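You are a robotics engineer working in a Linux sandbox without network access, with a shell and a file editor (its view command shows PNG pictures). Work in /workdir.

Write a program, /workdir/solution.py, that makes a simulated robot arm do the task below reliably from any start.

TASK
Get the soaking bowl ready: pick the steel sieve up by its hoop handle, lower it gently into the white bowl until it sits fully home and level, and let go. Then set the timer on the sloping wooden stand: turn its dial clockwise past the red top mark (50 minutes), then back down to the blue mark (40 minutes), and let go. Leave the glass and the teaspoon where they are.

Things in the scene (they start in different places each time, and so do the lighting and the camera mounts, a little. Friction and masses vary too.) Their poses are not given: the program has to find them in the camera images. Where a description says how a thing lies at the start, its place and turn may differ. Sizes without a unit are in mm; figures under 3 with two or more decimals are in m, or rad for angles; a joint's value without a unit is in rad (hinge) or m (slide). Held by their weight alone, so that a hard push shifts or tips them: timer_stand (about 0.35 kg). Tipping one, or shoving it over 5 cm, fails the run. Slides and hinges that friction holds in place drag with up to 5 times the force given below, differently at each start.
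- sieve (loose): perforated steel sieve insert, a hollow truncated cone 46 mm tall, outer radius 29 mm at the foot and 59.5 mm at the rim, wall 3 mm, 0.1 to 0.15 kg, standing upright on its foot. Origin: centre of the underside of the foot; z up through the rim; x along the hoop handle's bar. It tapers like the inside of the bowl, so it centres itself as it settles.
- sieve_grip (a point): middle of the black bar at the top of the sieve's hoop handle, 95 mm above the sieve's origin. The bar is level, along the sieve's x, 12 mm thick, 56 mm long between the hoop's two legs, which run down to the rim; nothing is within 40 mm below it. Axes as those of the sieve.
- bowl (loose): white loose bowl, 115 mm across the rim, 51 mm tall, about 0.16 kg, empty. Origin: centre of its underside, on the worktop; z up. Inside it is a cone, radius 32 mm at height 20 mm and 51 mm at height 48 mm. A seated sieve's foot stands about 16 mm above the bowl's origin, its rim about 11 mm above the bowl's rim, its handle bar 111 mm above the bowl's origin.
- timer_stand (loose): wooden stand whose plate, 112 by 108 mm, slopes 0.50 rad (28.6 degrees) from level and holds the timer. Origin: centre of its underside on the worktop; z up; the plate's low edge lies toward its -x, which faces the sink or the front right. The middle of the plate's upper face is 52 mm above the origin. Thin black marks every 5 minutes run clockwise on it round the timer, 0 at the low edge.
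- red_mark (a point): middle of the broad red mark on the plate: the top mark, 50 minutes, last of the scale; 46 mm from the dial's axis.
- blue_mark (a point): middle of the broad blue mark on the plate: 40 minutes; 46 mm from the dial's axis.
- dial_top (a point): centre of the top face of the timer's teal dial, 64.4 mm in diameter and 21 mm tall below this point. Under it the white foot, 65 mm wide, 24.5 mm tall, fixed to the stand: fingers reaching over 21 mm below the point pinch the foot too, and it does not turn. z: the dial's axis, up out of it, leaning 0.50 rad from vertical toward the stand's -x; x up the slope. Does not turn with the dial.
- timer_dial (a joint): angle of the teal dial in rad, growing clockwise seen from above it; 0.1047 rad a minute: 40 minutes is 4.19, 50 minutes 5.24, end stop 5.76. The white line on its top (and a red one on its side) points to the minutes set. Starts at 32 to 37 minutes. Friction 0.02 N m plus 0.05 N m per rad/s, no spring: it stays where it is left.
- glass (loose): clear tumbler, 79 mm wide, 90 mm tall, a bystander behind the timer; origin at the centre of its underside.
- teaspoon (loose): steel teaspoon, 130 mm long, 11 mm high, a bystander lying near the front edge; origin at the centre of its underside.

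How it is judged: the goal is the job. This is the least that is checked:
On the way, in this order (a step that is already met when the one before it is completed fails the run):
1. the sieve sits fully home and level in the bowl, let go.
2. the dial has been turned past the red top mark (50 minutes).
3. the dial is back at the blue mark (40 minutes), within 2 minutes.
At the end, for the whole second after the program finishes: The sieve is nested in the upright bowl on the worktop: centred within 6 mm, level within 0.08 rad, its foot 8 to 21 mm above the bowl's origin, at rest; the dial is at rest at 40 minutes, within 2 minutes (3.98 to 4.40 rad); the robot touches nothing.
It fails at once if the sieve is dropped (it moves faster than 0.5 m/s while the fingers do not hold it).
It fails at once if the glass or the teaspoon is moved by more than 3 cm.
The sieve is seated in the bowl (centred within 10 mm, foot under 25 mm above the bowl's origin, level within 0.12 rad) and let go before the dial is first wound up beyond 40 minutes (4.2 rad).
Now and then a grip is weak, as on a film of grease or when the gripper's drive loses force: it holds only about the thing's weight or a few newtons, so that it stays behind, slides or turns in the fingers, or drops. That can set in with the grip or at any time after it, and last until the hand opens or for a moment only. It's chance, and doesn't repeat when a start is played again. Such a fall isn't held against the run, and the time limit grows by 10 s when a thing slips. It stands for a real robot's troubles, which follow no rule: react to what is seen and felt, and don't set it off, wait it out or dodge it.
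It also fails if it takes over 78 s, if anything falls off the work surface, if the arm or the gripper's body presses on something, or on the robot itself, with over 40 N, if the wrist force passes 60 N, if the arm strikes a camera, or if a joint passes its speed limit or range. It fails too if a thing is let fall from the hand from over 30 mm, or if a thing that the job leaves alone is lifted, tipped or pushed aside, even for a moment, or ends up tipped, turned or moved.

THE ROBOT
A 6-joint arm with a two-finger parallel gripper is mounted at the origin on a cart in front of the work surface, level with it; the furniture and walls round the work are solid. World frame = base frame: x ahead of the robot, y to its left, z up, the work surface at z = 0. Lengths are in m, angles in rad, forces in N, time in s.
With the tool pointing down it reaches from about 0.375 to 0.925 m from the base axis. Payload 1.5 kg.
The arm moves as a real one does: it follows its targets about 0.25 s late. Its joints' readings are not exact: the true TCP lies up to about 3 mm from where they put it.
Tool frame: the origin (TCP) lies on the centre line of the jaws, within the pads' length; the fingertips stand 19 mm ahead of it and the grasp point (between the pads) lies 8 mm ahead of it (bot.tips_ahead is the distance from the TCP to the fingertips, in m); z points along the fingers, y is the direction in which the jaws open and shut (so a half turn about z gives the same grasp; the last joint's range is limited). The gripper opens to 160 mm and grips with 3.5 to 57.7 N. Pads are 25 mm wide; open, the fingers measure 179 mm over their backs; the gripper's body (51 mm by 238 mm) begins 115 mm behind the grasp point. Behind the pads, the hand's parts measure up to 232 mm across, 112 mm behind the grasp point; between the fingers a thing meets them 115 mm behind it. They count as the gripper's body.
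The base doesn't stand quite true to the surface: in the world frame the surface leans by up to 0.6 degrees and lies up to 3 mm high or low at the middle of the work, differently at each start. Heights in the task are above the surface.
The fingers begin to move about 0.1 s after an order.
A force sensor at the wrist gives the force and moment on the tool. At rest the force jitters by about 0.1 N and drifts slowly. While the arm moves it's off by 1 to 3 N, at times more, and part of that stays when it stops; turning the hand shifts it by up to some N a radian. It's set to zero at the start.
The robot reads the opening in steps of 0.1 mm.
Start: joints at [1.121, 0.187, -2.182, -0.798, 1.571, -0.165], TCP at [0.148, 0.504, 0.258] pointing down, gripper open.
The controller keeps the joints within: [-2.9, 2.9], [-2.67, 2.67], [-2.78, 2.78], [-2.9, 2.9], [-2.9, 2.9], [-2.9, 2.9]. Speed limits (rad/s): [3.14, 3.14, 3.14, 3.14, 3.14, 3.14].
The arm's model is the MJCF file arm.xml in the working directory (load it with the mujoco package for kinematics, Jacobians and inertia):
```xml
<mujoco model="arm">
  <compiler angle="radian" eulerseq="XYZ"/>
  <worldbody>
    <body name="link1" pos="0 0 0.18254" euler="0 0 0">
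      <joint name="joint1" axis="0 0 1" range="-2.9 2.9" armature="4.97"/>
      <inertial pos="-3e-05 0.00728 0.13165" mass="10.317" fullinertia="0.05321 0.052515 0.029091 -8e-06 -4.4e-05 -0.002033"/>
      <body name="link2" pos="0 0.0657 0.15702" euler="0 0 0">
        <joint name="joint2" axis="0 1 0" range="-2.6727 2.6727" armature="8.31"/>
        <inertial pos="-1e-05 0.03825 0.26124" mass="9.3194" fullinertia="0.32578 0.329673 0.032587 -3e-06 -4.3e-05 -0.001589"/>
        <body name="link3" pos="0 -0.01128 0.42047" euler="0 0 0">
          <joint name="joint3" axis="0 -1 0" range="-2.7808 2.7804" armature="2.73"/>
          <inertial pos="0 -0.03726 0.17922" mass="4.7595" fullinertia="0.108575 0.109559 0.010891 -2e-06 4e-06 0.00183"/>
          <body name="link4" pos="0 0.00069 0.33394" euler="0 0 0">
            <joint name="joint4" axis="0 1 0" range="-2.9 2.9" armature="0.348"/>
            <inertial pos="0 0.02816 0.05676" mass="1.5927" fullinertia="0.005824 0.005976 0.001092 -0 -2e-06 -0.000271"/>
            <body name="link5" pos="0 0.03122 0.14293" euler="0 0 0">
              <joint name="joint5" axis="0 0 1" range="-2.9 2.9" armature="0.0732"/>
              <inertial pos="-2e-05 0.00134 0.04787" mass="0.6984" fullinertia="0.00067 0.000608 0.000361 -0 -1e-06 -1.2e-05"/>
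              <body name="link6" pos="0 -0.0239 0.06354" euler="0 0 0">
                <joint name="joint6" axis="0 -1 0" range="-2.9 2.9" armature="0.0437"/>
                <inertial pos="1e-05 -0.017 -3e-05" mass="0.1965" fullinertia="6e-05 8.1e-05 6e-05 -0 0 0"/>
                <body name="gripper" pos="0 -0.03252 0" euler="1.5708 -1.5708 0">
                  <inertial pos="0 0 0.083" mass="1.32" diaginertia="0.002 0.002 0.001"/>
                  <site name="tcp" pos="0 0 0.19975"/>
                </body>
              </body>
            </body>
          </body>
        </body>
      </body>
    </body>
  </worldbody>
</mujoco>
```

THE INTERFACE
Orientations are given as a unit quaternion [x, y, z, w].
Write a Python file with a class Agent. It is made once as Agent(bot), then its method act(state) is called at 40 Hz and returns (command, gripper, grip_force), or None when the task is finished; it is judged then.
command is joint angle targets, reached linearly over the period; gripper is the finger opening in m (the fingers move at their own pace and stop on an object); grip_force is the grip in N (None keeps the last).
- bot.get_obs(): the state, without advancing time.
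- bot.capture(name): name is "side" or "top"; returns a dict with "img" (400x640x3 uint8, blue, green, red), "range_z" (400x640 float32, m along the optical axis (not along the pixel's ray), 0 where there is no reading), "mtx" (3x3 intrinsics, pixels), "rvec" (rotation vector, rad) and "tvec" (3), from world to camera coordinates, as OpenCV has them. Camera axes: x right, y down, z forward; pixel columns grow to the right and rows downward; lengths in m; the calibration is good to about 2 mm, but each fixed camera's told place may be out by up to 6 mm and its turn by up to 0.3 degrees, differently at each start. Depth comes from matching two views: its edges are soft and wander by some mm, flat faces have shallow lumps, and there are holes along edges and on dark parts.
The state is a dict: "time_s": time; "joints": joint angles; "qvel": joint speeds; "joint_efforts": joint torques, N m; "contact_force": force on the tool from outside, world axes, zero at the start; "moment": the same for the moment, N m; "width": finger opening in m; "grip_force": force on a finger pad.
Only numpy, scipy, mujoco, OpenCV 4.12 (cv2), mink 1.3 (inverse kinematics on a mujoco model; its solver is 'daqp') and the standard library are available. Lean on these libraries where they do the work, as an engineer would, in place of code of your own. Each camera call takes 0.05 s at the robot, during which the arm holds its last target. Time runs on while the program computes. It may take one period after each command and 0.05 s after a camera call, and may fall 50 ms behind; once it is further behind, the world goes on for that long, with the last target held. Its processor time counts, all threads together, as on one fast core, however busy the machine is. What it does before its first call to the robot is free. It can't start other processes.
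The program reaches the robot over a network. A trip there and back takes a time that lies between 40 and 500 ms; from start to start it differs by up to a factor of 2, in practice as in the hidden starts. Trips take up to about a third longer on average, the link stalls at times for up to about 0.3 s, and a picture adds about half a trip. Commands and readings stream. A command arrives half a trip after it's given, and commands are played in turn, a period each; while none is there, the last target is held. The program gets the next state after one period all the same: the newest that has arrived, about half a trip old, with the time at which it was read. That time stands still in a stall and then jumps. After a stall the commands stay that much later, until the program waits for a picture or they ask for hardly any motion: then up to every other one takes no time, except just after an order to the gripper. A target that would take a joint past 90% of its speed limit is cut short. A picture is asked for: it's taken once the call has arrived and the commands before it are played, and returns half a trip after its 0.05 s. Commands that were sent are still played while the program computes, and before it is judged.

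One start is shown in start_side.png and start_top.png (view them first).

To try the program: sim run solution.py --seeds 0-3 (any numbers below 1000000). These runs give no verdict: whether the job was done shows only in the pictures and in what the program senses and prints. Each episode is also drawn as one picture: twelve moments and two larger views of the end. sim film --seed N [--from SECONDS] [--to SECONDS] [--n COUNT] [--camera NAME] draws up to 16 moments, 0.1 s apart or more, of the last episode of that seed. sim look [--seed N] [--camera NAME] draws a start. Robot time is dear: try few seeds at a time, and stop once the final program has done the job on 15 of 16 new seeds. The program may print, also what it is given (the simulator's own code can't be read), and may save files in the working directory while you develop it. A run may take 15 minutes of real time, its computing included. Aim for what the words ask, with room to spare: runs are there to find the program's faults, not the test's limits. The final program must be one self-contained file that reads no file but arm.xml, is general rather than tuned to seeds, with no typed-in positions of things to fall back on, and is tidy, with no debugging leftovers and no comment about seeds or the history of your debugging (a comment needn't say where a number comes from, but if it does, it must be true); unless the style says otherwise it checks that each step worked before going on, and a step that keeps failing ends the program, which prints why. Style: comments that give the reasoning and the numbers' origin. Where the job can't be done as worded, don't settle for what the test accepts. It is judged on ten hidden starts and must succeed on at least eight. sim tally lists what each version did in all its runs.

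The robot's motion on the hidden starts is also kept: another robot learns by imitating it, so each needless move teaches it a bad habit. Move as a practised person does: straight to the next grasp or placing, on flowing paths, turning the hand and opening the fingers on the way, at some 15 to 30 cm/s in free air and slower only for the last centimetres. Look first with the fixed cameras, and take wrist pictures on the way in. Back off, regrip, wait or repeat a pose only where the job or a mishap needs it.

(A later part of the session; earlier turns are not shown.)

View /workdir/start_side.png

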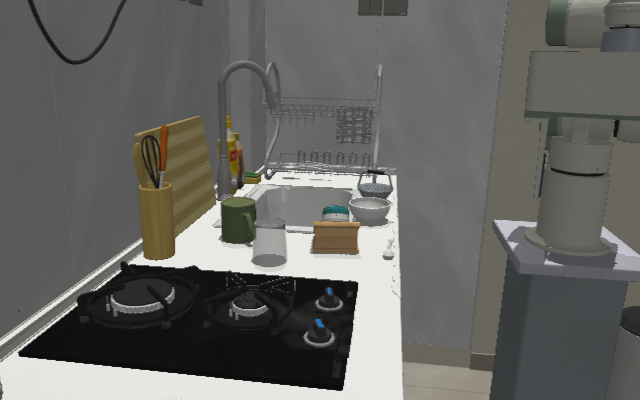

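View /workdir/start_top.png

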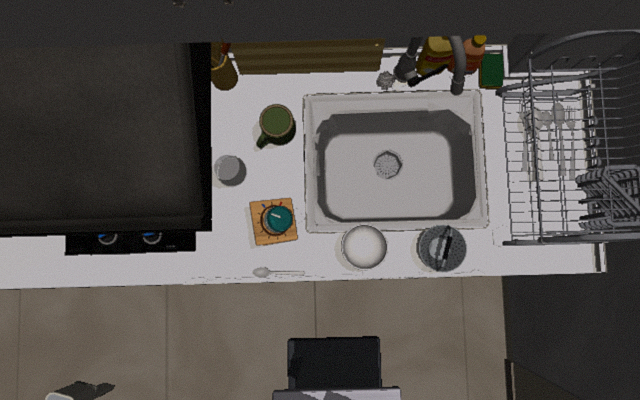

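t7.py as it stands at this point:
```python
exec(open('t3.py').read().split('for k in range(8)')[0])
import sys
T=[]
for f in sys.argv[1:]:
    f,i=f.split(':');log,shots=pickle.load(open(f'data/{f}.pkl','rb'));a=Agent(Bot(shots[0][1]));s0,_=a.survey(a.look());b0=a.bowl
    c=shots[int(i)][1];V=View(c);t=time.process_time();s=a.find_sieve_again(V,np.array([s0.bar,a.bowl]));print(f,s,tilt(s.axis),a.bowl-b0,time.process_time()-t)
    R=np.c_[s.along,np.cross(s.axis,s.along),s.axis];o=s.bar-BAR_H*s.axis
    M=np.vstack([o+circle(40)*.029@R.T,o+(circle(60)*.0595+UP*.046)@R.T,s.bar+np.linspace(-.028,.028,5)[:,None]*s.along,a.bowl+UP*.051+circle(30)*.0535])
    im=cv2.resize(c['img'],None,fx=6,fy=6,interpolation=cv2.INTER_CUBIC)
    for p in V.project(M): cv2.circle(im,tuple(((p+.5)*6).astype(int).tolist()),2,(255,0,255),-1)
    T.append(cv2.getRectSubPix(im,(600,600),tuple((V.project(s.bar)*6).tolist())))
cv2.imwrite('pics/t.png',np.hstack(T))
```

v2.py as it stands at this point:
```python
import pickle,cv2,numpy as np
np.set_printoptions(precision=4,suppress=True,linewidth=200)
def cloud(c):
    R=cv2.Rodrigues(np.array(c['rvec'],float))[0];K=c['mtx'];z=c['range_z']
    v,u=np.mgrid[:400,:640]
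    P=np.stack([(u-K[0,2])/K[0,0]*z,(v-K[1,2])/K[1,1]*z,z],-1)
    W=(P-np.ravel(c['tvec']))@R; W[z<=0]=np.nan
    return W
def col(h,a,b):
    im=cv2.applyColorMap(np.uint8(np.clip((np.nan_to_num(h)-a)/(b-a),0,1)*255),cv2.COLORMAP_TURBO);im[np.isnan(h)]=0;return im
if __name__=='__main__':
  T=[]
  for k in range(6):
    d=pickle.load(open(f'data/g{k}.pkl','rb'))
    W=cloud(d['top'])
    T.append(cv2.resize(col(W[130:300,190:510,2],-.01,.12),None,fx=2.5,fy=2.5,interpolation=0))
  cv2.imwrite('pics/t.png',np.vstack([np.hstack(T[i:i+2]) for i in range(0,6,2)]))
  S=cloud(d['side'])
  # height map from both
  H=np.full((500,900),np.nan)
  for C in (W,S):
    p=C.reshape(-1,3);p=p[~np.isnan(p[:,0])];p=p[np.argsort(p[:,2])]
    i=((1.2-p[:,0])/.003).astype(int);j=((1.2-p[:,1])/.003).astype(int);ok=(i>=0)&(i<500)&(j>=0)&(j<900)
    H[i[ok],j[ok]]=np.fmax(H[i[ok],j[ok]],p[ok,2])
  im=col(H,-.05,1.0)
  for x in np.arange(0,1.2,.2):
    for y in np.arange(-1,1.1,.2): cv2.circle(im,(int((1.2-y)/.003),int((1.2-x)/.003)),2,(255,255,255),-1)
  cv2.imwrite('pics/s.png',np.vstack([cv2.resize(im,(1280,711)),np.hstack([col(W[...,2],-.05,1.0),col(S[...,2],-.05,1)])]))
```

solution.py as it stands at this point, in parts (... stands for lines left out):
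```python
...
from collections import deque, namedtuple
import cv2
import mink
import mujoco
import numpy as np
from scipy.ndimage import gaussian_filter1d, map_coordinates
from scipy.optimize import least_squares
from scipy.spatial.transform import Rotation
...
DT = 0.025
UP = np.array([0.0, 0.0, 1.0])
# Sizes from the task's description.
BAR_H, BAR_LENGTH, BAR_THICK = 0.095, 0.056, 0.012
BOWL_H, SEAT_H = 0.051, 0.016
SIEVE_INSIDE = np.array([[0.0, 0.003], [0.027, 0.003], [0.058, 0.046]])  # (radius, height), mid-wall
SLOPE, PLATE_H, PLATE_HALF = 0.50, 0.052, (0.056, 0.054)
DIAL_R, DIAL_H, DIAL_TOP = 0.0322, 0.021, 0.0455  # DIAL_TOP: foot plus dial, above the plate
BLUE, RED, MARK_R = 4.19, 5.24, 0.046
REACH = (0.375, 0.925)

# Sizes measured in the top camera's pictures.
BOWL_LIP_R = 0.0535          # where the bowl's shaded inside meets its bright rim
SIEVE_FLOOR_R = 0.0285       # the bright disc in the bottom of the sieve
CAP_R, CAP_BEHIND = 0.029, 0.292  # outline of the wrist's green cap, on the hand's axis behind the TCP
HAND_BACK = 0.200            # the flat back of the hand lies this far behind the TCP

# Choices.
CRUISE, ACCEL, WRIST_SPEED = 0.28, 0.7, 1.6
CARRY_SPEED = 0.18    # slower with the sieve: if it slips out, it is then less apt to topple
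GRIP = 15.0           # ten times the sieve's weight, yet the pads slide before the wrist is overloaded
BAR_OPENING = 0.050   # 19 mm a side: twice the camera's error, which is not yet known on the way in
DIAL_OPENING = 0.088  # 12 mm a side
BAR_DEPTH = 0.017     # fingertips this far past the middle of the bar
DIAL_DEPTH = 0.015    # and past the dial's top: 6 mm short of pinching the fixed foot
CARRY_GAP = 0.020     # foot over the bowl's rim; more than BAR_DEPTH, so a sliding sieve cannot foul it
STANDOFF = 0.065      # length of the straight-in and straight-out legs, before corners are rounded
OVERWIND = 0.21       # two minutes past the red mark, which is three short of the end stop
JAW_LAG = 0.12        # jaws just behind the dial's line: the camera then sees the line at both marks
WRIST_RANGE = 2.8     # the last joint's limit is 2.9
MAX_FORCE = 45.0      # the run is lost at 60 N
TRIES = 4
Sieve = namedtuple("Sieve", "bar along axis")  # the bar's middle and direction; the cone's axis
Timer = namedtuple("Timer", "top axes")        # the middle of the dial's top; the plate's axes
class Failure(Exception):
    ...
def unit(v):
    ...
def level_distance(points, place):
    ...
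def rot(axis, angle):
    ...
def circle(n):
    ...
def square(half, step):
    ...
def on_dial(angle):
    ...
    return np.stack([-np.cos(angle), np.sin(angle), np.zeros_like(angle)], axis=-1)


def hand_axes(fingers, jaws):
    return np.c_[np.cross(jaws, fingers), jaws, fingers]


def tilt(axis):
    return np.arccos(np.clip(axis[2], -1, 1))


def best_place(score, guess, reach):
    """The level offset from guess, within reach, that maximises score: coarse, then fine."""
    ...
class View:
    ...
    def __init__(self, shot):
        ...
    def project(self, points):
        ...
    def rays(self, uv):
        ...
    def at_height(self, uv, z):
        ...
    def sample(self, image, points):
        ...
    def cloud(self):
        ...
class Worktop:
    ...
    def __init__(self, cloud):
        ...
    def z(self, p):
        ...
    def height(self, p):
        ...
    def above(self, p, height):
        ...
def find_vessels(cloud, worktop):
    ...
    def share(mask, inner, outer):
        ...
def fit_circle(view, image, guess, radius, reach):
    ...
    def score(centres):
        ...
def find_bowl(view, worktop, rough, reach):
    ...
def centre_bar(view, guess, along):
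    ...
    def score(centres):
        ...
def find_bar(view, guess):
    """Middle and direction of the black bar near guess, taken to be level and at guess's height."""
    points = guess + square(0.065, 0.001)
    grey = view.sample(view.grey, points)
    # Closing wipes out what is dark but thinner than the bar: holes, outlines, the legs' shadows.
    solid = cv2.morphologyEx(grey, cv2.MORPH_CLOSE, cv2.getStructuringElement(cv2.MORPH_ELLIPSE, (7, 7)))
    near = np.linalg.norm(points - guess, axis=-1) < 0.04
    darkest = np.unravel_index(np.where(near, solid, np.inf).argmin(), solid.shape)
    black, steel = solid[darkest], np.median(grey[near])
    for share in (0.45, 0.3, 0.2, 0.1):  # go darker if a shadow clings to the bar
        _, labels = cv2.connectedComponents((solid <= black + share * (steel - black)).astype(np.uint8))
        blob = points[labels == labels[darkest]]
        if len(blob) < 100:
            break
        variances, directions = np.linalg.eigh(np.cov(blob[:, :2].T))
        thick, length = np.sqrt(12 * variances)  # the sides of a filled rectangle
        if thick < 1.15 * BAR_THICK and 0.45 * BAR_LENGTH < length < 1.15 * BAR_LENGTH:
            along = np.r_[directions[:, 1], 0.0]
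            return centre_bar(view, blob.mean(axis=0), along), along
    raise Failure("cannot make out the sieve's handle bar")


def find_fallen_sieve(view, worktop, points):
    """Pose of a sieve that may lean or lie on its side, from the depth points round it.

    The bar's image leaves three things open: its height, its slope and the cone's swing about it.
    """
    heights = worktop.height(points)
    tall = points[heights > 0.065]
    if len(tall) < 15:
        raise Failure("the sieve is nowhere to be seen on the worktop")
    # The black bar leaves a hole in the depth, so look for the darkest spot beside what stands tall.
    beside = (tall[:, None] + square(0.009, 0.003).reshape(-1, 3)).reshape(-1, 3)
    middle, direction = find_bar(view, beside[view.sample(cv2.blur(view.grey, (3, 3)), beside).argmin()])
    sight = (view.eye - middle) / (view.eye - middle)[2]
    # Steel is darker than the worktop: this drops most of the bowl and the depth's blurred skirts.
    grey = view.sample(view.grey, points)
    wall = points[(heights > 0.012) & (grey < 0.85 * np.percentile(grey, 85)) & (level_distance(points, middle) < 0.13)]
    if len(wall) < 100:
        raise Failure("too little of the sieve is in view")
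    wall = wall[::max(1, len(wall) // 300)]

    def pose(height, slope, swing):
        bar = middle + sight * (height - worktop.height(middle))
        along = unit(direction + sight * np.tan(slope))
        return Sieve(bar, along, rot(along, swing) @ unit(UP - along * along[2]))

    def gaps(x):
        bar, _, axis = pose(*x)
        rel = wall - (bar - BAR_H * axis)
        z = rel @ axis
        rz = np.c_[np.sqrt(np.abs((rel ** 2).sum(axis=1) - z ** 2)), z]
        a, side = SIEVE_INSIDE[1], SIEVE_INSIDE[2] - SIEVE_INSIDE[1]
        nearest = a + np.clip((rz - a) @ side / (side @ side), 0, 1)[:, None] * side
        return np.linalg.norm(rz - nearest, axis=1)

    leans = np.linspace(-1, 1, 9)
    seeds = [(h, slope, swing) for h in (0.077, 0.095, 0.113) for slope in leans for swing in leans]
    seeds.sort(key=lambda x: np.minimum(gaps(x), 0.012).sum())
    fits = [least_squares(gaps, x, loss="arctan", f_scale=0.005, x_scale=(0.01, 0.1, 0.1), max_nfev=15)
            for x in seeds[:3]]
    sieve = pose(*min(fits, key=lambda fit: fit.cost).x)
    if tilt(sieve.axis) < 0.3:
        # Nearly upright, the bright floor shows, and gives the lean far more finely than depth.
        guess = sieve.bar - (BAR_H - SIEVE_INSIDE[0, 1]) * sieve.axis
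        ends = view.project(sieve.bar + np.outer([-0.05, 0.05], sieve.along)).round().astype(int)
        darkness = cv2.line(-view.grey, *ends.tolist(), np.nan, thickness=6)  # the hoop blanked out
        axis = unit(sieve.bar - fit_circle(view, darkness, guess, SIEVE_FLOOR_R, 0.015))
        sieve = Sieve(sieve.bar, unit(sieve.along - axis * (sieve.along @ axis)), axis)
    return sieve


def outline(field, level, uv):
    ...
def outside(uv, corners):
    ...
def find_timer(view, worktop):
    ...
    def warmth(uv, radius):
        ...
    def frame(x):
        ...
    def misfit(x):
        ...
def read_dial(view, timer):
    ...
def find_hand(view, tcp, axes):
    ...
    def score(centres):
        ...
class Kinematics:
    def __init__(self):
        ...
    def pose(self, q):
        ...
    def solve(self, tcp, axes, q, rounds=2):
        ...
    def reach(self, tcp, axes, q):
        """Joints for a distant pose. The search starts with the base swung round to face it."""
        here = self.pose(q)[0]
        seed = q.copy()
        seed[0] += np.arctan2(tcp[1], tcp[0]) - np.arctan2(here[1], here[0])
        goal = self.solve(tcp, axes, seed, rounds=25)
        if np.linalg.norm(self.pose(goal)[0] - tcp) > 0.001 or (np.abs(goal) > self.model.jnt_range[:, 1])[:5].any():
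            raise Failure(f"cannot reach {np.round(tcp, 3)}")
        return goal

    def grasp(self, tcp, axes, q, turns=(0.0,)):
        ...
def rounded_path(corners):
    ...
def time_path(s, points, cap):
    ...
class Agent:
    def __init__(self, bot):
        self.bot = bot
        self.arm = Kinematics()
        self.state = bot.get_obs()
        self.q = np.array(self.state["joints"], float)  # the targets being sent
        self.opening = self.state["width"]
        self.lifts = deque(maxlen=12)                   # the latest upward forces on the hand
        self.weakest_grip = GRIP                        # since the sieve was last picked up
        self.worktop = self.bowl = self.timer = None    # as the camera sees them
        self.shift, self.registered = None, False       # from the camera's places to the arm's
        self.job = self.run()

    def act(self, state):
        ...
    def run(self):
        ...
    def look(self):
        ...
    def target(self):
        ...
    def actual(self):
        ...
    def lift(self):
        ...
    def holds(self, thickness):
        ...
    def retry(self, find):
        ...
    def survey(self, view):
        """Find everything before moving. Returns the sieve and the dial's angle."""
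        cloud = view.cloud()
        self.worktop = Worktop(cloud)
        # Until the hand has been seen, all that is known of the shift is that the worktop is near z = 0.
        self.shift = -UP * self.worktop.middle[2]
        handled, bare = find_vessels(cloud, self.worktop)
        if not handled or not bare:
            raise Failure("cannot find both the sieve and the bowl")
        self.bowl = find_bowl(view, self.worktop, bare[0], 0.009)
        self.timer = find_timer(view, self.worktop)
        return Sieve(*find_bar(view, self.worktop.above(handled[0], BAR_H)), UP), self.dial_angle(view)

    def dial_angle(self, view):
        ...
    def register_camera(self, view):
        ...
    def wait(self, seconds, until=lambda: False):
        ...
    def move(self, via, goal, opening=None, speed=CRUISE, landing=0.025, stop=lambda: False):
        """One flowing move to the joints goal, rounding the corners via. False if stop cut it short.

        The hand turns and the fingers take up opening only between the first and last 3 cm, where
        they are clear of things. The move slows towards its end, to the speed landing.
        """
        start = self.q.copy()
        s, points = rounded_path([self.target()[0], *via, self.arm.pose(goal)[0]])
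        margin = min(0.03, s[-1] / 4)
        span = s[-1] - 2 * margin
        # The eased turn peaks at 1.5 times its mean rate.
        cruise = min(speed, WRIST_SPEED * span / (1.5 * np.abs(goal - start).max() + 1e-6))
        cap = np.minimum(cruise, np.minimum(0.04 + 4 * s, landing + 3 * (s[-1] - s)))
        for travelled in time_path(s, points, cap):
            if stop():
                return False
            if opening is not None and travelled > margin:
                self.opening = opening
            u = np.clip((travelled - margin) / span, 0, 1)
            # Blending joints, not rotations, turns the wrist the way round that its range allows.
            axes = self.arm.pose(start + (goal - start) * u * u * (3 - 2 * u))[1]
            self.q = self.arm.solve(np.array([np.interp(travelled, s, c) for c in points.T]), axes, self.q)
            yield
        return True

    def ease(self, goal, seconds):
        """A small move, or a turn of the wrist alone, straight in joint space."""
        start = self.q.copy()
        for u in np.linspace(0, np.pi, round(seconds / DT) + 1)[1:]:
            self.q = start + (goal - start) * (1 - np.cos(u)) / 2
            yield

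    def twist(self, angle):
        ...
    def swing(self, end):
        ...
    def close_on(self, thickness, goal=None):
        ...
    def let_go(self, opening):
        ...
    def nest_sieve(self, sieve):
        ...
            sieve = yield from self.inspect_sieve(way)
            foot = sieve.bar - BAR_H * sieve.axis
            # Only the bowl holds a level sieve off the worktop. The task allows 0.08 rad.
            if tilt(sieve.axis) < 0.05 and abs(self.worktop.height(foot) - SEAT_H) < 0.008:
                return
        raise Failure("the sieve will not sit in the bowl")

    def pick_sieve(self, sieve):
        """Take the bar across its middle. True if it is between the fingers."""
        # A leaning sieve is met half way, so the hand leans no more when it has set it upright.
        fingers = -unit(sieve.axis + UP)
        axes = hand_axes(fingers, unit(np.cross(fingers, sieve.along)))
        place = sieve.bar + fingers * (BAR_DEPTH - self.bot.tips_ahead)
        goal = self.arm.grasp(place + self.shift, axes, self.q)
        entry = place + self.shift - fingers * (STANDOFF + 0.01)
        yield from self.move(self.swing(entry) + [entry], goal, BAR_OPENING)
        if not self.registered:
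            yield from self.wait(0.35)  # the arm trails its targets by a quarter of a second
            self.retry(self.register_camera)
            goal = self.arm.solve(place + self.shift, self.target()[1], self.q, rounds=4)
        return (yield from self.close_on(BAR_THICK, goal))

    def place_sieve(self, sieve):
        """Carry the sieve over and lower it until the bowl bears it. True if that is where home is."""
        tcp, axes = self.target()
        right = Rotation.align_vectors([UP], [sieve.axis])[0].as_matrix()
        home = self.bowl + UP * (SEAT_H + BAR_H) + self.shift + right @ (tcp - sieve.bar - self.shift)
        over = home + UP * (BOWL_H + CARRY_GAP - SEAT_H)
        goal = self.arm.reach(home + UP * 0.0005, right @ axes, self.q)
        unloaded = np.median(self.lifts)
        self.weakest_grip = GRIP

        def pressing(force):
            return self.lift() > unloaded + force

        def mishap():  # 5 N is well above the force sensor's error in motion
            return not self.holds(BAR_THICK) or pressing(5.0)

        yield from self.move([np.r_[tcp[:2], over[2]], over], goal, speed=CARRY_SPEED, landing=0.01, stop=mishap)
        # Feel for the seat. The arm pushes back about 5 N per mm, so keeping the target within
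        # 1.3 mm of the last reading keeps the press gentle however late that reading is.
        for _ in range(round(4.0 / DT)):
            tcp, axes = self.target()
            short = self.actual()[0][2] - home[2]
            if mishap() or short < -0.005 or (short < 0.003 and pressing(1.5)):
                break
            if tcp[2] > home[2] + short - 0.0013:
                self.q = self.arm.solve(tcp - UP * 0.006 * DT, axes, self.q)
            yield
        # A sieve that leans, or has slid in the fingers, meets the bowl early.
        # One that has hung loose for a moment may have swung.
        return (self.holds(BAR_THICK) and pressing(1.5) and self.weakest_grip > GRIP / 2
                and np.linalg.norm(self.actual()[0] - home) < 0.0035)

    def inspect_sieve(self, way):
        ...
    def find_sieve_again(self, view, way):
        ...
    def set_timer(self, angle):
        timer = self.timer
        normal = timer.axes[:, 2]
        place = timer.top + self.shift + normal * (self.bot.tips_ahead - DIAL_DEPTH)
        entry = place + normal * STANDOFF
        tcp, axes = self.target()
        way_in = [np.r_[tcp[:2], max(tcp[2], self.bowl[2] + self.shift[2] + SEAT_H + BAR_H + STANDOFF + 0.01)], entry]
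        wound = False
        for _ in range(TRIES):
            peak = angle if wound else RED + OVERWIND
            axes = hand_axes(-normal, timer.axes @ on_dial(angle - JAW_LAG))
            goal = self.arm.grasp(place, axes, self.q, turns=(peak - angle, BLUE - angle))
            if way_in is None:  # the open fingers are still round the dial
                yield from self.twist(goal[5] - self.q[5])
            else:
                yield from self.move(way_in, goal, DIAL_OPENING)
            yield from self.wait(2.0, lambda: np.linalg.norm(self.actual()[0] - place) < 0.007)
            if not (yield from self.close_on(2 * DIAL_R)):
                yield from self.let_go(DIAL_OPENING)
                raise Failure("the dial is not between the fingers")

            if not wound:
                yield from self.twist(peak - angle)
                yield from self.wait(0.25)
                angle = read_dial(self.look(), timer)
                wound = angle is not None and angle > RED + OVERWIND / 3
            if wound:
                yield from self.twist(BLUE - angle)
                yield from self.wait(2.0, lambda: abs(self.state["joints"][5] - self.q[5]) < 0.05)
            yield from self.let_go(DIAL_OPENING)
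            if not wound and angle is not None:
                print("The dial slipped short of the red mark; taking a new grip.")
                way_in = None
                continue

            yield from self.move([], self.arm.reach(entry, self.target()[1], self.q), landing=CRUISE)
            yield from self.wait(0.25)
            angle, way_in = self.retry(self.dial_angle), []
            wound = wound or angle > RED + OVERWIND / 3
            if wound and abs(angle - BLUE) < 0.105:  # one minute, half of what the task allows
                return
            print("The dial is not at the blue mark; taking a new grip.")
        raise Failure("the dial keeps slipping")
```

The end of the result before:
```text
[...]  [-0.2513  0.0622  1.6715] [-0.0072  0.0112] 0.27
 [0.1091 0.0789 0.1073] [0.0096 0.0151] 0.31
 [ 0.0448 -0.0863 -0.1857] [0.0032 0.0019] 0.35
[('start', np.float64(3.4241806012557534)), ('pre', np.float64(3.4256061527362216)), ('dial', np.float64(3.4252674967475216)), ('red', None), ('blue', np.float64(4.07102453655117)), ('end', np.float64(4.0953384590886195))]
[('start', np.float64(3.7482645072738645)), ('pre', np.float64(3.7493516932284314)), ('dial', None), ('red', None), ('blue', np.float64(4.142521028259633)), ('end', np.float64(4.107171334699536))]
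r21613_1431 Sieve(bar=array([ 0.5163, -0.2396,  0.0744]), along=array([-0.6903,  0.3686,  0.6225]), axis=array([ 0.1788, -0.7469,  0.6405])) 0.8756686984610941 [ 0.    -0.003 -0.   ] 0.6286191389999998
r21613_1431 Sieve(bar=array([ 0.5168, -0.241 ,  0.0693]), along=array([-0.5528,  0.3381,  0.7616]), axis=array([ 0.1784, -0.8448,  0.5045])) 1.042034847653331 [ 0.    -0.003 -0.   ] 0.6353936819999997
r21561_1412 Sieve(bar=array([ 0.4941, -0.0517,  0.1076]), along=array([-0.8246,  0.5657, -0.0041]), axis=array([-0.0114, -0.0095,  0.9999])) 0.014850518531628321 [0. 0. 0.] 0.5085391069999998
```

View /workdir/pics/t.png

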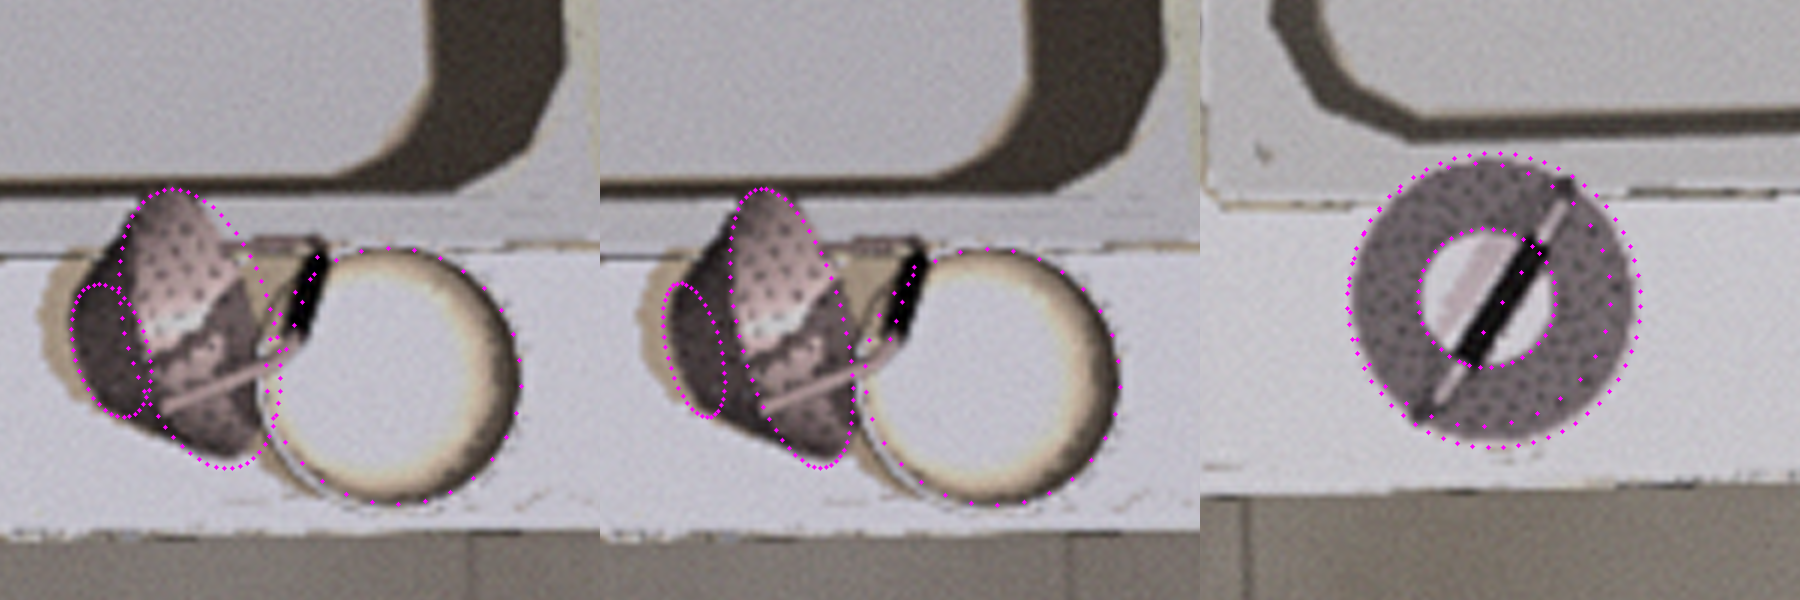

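```bash
cd /workdir; python - <<'E'
exec(open('rep.py').read())
rep('''            return centre_bar(view, blob.mean(axis=0), along), along
''','''            foreshortened = length < 0.8 * BAR_LENGTH
            return blob.mean(axis=0) if foreshortened else centre_bar(view, blob.mean(axis=0), along), along
''')
rep("len(wall) // 300","len(wall) // 400")
rep("x_scale=(0.01, 0.1, 0.1), max_nfev=15","x_scale=(0.01, 0.1, 0.1), max_nfev=30")
rep("square(0.009, 0.003).reshape(-1, 3))","square(0.008, 0.004).reshape(-1, 3))")
rep(''' or (np.abs(goal) > self.model.jnt_range[:, 1])[:5].any():''',':')
rep('''        start = self.q.copy()
        s, points =''','''        if np.any(np.abs(goal) > self.arm.model.jnt_range[:, 1]):
            raise Failure("the move would take a joint out of its range")
        start = self.q.copy()
        s, points =''')
rep('''def tilt(axis)''','''def body_clearance(points, tcp, axes):
    """Distance from the gripper's body, taken as a box, to the nearest of points."""
    local = np.abs((points - tcp) @ axes - BODY_CENTRE) - BODY_HALF
    return np.linalg.norm(local.clip(0), axis=1).min()


def righting(axis):
    """The least rotation that stands axis upright."""
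    return Rotation.align_vectors([UP], [axis])[0].as_matrix()


def tilt(axis)''')
rep('''REACH = (0.375, 0.925)
''','''REACH = (0.375, 0.925)
BODY_CENTRE, BODY_HALF = (0, 0, -0.152), (0.026, 0.119, 0.048)  # in the tool frame, back to the flange
''')
rep('''        return Sieve(*find_bar(view, self.worktop.above(handled[0], BAR_H)), UP), self.dial_angle(view)
''','''        sieve = Sieve(*find_bar(view, self.worktop.above(handled[0], BAR_H)), UP)
        self.scenery = cloud[(cloud[:, 0] > REACH[0]) & (level_distance(cloud, sieve.bar) > 0.07)]
        return sieve, self.dial_angle(view)
''')
rep("        self.worktop = self.bowl = self.timer = None    # as the camera sees them\n","        self.worktop = self.bowl = self.timer = None    # as the camera sees them\n        self.scenery = None                             # depth points of all but the sieve\n")
cut("    def pick_sieve","        place = sieve.bar + fingers",'''    def home(self):
        """Where the middle of the bar is when the sieve is seated."""
        return self.bowl + UP * (SEAT_H + BAR_H)

    def sieve_grasp(self, sieve):
        """The hand's axes for the bar: straight down, unless the sieve leans.

        Then the hand must lean with it now, or against it once it is upright, or some of each.
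        Half and half is best, if that keeps the gripper's body clear of things at both ends.
        """
        def axes(share):
            fingers = -unit(share * sieve.axis + (1 - share) * UP)
            return hand_axes(fingers, unit(np.cross(fingers, sieve.along)))

        def room(share):
            return min(body_clearance(self.scenery, sieve.bar, axes(share)),
                       body_clearance(self.scenery, self.home(), righting(sieve.axis) @ axes(share)), 0.025)

        return axes(max((0.5, 0.3, 0.7, 0.1, 0.9), key=room) if tilt(sieve.axis) > 0.1 else 0.5)

    def pick_sieve(self, sieve):
        """Take the bar across its middle. True if it is between the fingers."""
        axes = self.sieve_grasp(sieve)
        fingers = axes[:, 2]
''')
cut("        right = Rotation.align","        goal = self.arm.reach(home",'''        right = righting(sieve.axis)
        home = self.home() + self.shift + right @ (tcp - sieve.bar - self.shift)
        # A leaning sieve needs more height, as its foot swings across while it is righted.
        over = home + UP * (BOWL_H + CARRY_GAP - SEAT_H + 0.03 * tilt(sieve.axis))
''')
rep("self.bowl[2] + self.shift[2] + SEAT_H + BAR_H + STANDOFF + 0.01)], entry]","(self.home() + self.shift)[2] + STANDOFF + 0.01)], entry]")
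save()
E
python t7.py r21613_1431:-1 r21613_1431:-2 r21613_1431:-3 r21613_1431:-4
cat > mk.sh <<'E'
mk(){ cat solution.py tail.py fault.py > $1.py; echo "DROP=$2;N=$3;DIAL='$4'" >> $1.py; }
cat solution.py tail.py > dbg.py
E
. ./mk.sh; mk f2 0.11 10 back; mk f3 0.04 10 x; mk f4 0.015 10 x
sim run f2.py --seeds 5;  sim run f3.py --seeds 6; sim run f4.py --seeds 7
```

```text
r21613_1431 Sieve(bar=array([ 0.5211, -0.2427,  0.0678]), along=array([-0.5169,  0.3321,  0.789 ]), axis=array([ 0.2737, -0.8092,  0.5199])) 1.0240144710169563 [ 0.    -0.003 -0.   ] 0.616127299
r21613_1431 Sieve(bar=array([ 0.521 , -0.2422,  0.0709]), along=array([-0.4918,  0.326 ,  0.8074]), axis=array([ 0.2599, -0.8301,  0.4934])) 1.0548141971178482 [ 0.    -0.003 -0.   ] 0.619752015
r21613_1431 Sieve(bar=array([ 0.5209, -0.2424,  0.0692]), along=array([-0.4865,  0.3219,  0.8122]), axis=array([ 0.2818, -0.8221,  0.4946])) 1.0533871643414887 [ 0.    -0.003 -0.   ] 0.5761024169999995
r21613_1431 Sieve(bar=array([ 0.521 , -0.2423,  0.0705]), along=array([-0.5239,  0.3253,  0.7872]), axis=array([ 0.258 , -0.8202,  0.5107])) 1.034847008470524 [ 0.     -0.0026 -0.    ] 0.6600572709999994
seed 5: ran (20.45 s, 0.23 s of it while the program computed)
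  peaks (forces smoothed over 0.04 s; joint_speed as a share of its limit): {'wrist_N': 12.25, 'joint_speed': 0.56}
  printed:
    5.54 picked; shift [ 1.1    -1.9     7.0391] bar [ 0.499  -0.0256  0.0835] bowl [ 0.4859 -0.2803 -0.0133] w 0.011526 q6 0.57
    6.89 INJECT sieve
    7.52 placed False off [ 4.5052 78.4471 55.8581] F 0.3
    The sieve may not be home; looking.
    11.38 inspect Sieve(bar=array([ 0.5043, -0.2363,  0.071 ]), along=array([-0.8402,  0.0446,  0.5405]), axis=array([ 0.3159, -0.7699,  0.5545])) tilt 0.983 foot-bowl [-11.2134 121.2317  31.6333]
    15.40 picked; shift [ 1.1    -1.9     7.0391] bar [ 0.5043 -0.2363  0.071 ] bowl [ 0.4855 -0.2844 -0.0133] w 0.011639 q6 2.65
    18.54 placed False off [ 1.2467 -0.3597  6.8483] F 5.2
    The sieve may not be home; looking.
    Stopped at 19.0 s: the move would take a joint out of its range.
    r21951_1625
seed 5 drawn, picture: /workdir/pics/film_19_5.png
1 run
seed 6: ran (14.17 s, 0.25 s of it while the program computed)
  peaks (forces smoothed over 0.04 s; joint_speed as a share of its limit): {'wrist_N': 2.31, 'joint_speed': 0.19}
  printed:
    6.34 picked; shift [-0.8     0.4    -1.7063] bar [ 0.5048 -0.2625  0.0973] bowl [ 0.4964 -0.0654  0.0021] w 0.011526 q6 -0.33
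    7.76 INJECT sieve
    8.44 placed False off [  2.1358 -15.1869  42.8701] F 0.2
    The sieve may not be home; looking.
    Stopped at 11.2 s: the sieve is nowhere to be seen on the worktop.
    r21999_1644
seed 6 drawn, picture: /workdir/pics/film_20_6.png
1 run
seed 7: ran (20.8 s, 0.16 s of it while the program computed)
  peaks (forces smoothed over 0.04 s; joint_speed as a share of its limit): {'wrist_N': 4.38, 'joint_speed': 0.19}
  printed:
    5.17 picked; shift [ 1.1    -1.1    -1.9501] bar [ 0.4985 -0.0178  0.0955] bowl [ 0.4939 -0.2401 -0.0011] w 0.011639 q6 -0.80
    5.92 placed False off [  4.7019 222.2613   6.4729] F 0.6
    The sieve may not be home; looking.
    8.90 inspect Sieve(bar=array([ 0.4981, -0.0191,  0.0959]), along=array([-0.8347, -0.5501, -0.0272]), axis=array([-0.03  , -0.0039,  0.9995])) tilt 0.030 foot-bowl [  7.03   221.3676   2.0472]
    12.15 picked; shift [ 1.1    -1.1    -1.9501] bar [ 0.4981 -0.0191  0.0959] bowl [ 0.4939 -0.2401 -0.0011] w 0.011526 q6 -0.80
    13.84 INJECT sieve
    14.65 placed False off [-0.013   7.0476 31.2391] F -0.6
    The sieve may not be home; looking.
    Stopped at 18.4 s: the sieve is nowhere to be seen on the worktop.
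    r22065_1663
seed 7 drawn, picture: /workdir/pics/film_21_7.png
1 run
```

View /workdir/pics/film_19_5.png

```bash
cd /workdir; cat > t8.py <<'E'
import pickle,sys
from v2 import *
T=[]
for f in sys.argv[1:]:
  log,shots=pickle.load(open(f'data/{f}.pkl','rb'));c=shots[-1][1]
  T.append(np.hstack([cv2.resize(x[190:300,300:480],None,fx=4,fy=4,interpolation=0) for x in(c['img'],col(cloud(c)[...,2],-.02,.11))]))
cv2.imwrite('pics/t.png',np.vstack(T))
E
python t8.py r21999_1644 r22065_1663; python - <<'E'
import pickle
log,_=pickle.load(open('/workdir/data/r22065_1663.pkl','rb'))
for st,q,w in log:
    if 4.9<st['time_s']<6.3: print(round(st['time_s'],2),round(st['width'],4),round(st['grip_force'],1),st['contact_force'].round(1),w)
E
```

View /workdir/pics/t.png

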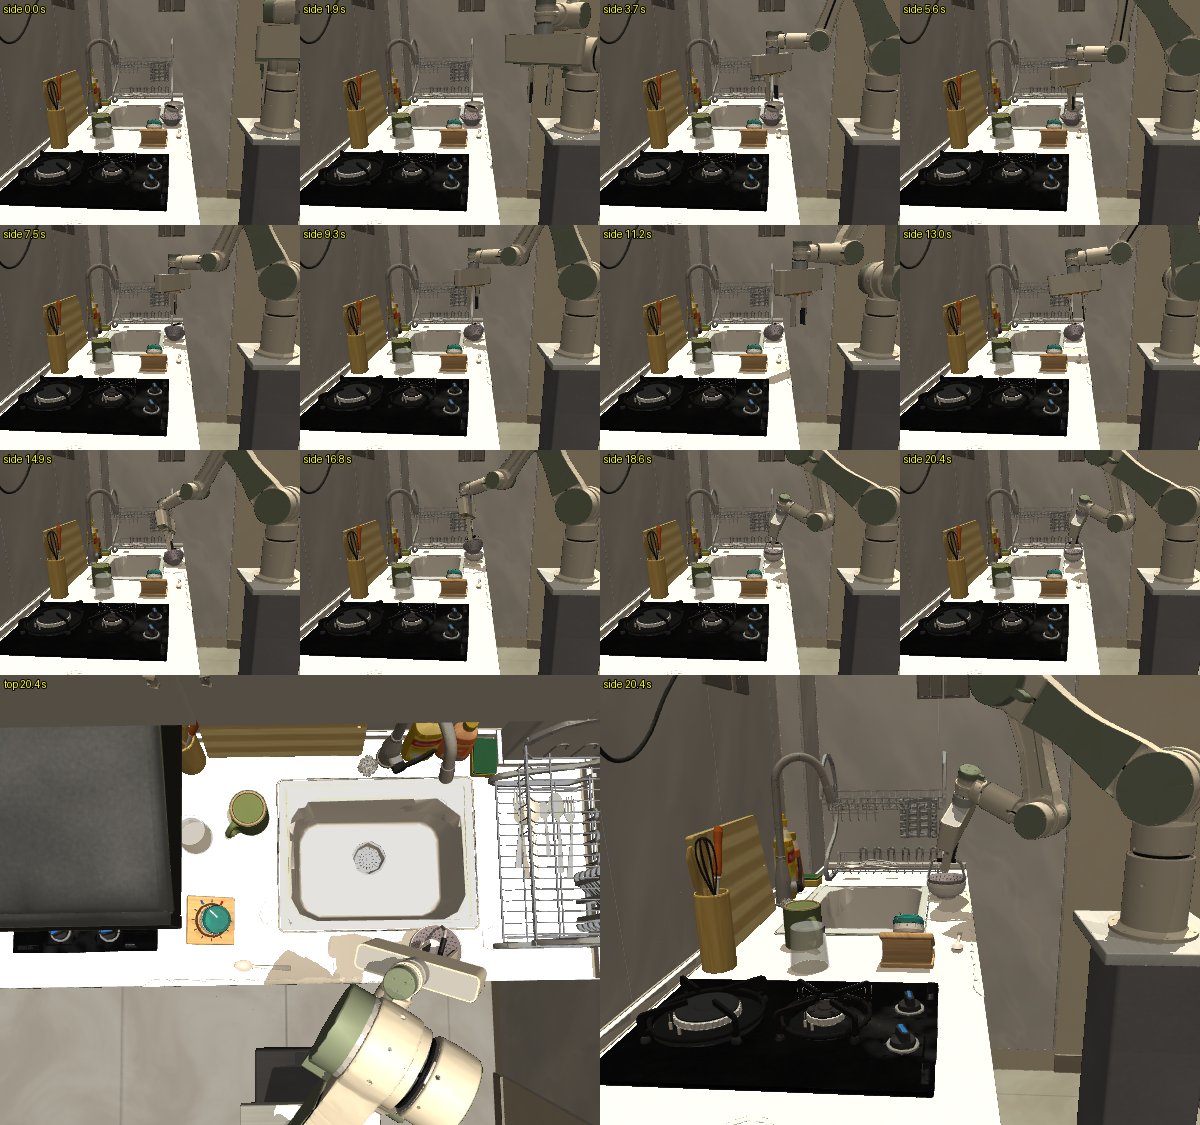

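```text
4.92 0.0314 0.0 [-0.2 -1.2 -0. ] 0.0
4.94 0.0295 0.0 [-0.1 -1.  -0. ] 0.0
4.97 0.0276 0.0 [ 0.  -1.1  0. ] 0.0
4.99 0.0255 0.0 [ 0.  -1.   0.2] 0.0
5.02 0.0235 0.0 [ 0.1 -1.1  0.1] 0.0
5.03 0.0229 0.0 [ 0.1 -1.1  0.1] 0.0
5.05 0.021 0.0 [ 0. -1.  0.] 0.0
5.07 0.0195 0.0 [-0.1 -1.1 -0.1] 0.0
5.09 0.0175 0.0 [-0.  -1.   0.1] 0.0
5.14 0.0136 0.0 [ 0.  -1.1  0.1] 0.0
5.17 0.0116 11.9 [-0.1 -1.1 -0.1] 0.0
5.19 0.0115 15.0 [-0.1 -1.2  0.2] 0.0
5.22 0.0115 15.0 [-0.4 -1.   0.4] 0.0
5.25 0.0115 15.0 [-0.3 -1.1  0.5] 0.0
5.26 0.0115 15.0 [-0.4 -1.   0.6] 0.0
5.28 0.0115 15.0 [-0.4 -1.   0.5] 0.0
5.31 0.0115 15.0 [-0.4 -1.   0.4] 0.0
5.33 0.0115 15.0 [-0.5 -1.   0.5] 0.0
5.37 0.0116 11.9 [-0.2 -1.1  0. ] 0.0
5.39 0.0118 8.5 [-0.3 -1.   0.4] 0.0
5.42 0.0118 7.4 [-0.4 -0.9  0.3] 0.0
5.45 0.0118 7.2 [-0.4 -0.9  0.7] 0.0
5.46 0.0118 7.2 [-0.3 -0.9  0.6] 0.0
5.48 0.0118 7.1 [-0.1 -1.   0.4] 0.0
5.52 0.0118 7.1 [ 0.3 -0.9 -0.3] 0.0
5.54 0.0118 7.1 [ 0.2 -1.  -0.9] 0.0
5.57 0.0118 7.1 [ 0.  -0.9 -1.3] 0.0
5.59 0.0118 7.1 [ 0.  -1.  -1.7] 0.0
5.61 0.0118 7.1 [-0.1 -1.1 -1.8] 0.0
5.63 0.0118 7.1 [-0.  -1.2 -1.6] 0.0
5.67 0.0118 7.1 [ 0.2 -1.5 -1.7] 0.0
5.69 0.0118 7.1 [ 0.3 -1.3 -1.8] 0.0
5.71 0.0118 7.1 [ 0.1 -1.3 -1.7] 0.0
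5.74 0.0118 7.1 [-0.3 -1.  -1.4] 0.0
5.77 0.0118 7.1 [-0.6 -1.1 -1.3] 0.0
5.79 0.0118 7.1 [-0.4 -1.1 -1.6] 0.0
5.81 0.0118 7.1 [-0.4 -1.2 -1.6] 0.0
5.83 0.0118 7.1 [-0.6 -1.5 -1.5] 0.0
5.87 0.0118 7.1 [-0.3 -0.7 -1.3] 0.0
5.89 0.0112 6.6 [-0.9 -0.2  0.7] 0.0
5.92 0.0077 1.5 [-0.5  0.8  2. ] 0.05
5.95 0.0038 0.0 [-0.7 -1.8 -0.3] 0.05
5.97 0.0027 0.0 [ 0.1 -0.4 -0. ] 0.05
5.99 0.0016 0.0 [-0.3 -1.3 -0.8] 0.05
6.02 0.0009 0.0 [-0.2 -0.5 -0.3] 0.05
6.04 0.0006 0.0 [ 0.   0.  -0.7] 0.05
6.07 0.0005 0.0 [-0.2  0.1 -0.6] 0.05
6.09 0.0005 0.0 [-0.1 -0.6 -0.2] 0.05
6.12 0.0005 0.0 [ 0.1 -1.2 -0.4] 0.05
6.14 0.0005 0.0 [-0.8 -0.8 -0.1] 0.05
6.17 0.0005 0.0 [ 0.2 -1.1  0.3] 0.05
6.19 0.0012 0.0 [-0.  -1.5  0.4] 0.05
6.22 0.0037 0.0 [-0.2 -1.4  0.4] 0.05
6.24 0.0073 0.0 [-0.3 -1.1  0.8] 0.05
6.27 0.0115 0.0 [-0.1 -1.3  1.1] 0.05
6.29 0.016 0.0 [-0.6 -1.4  1. ] 0.05
```

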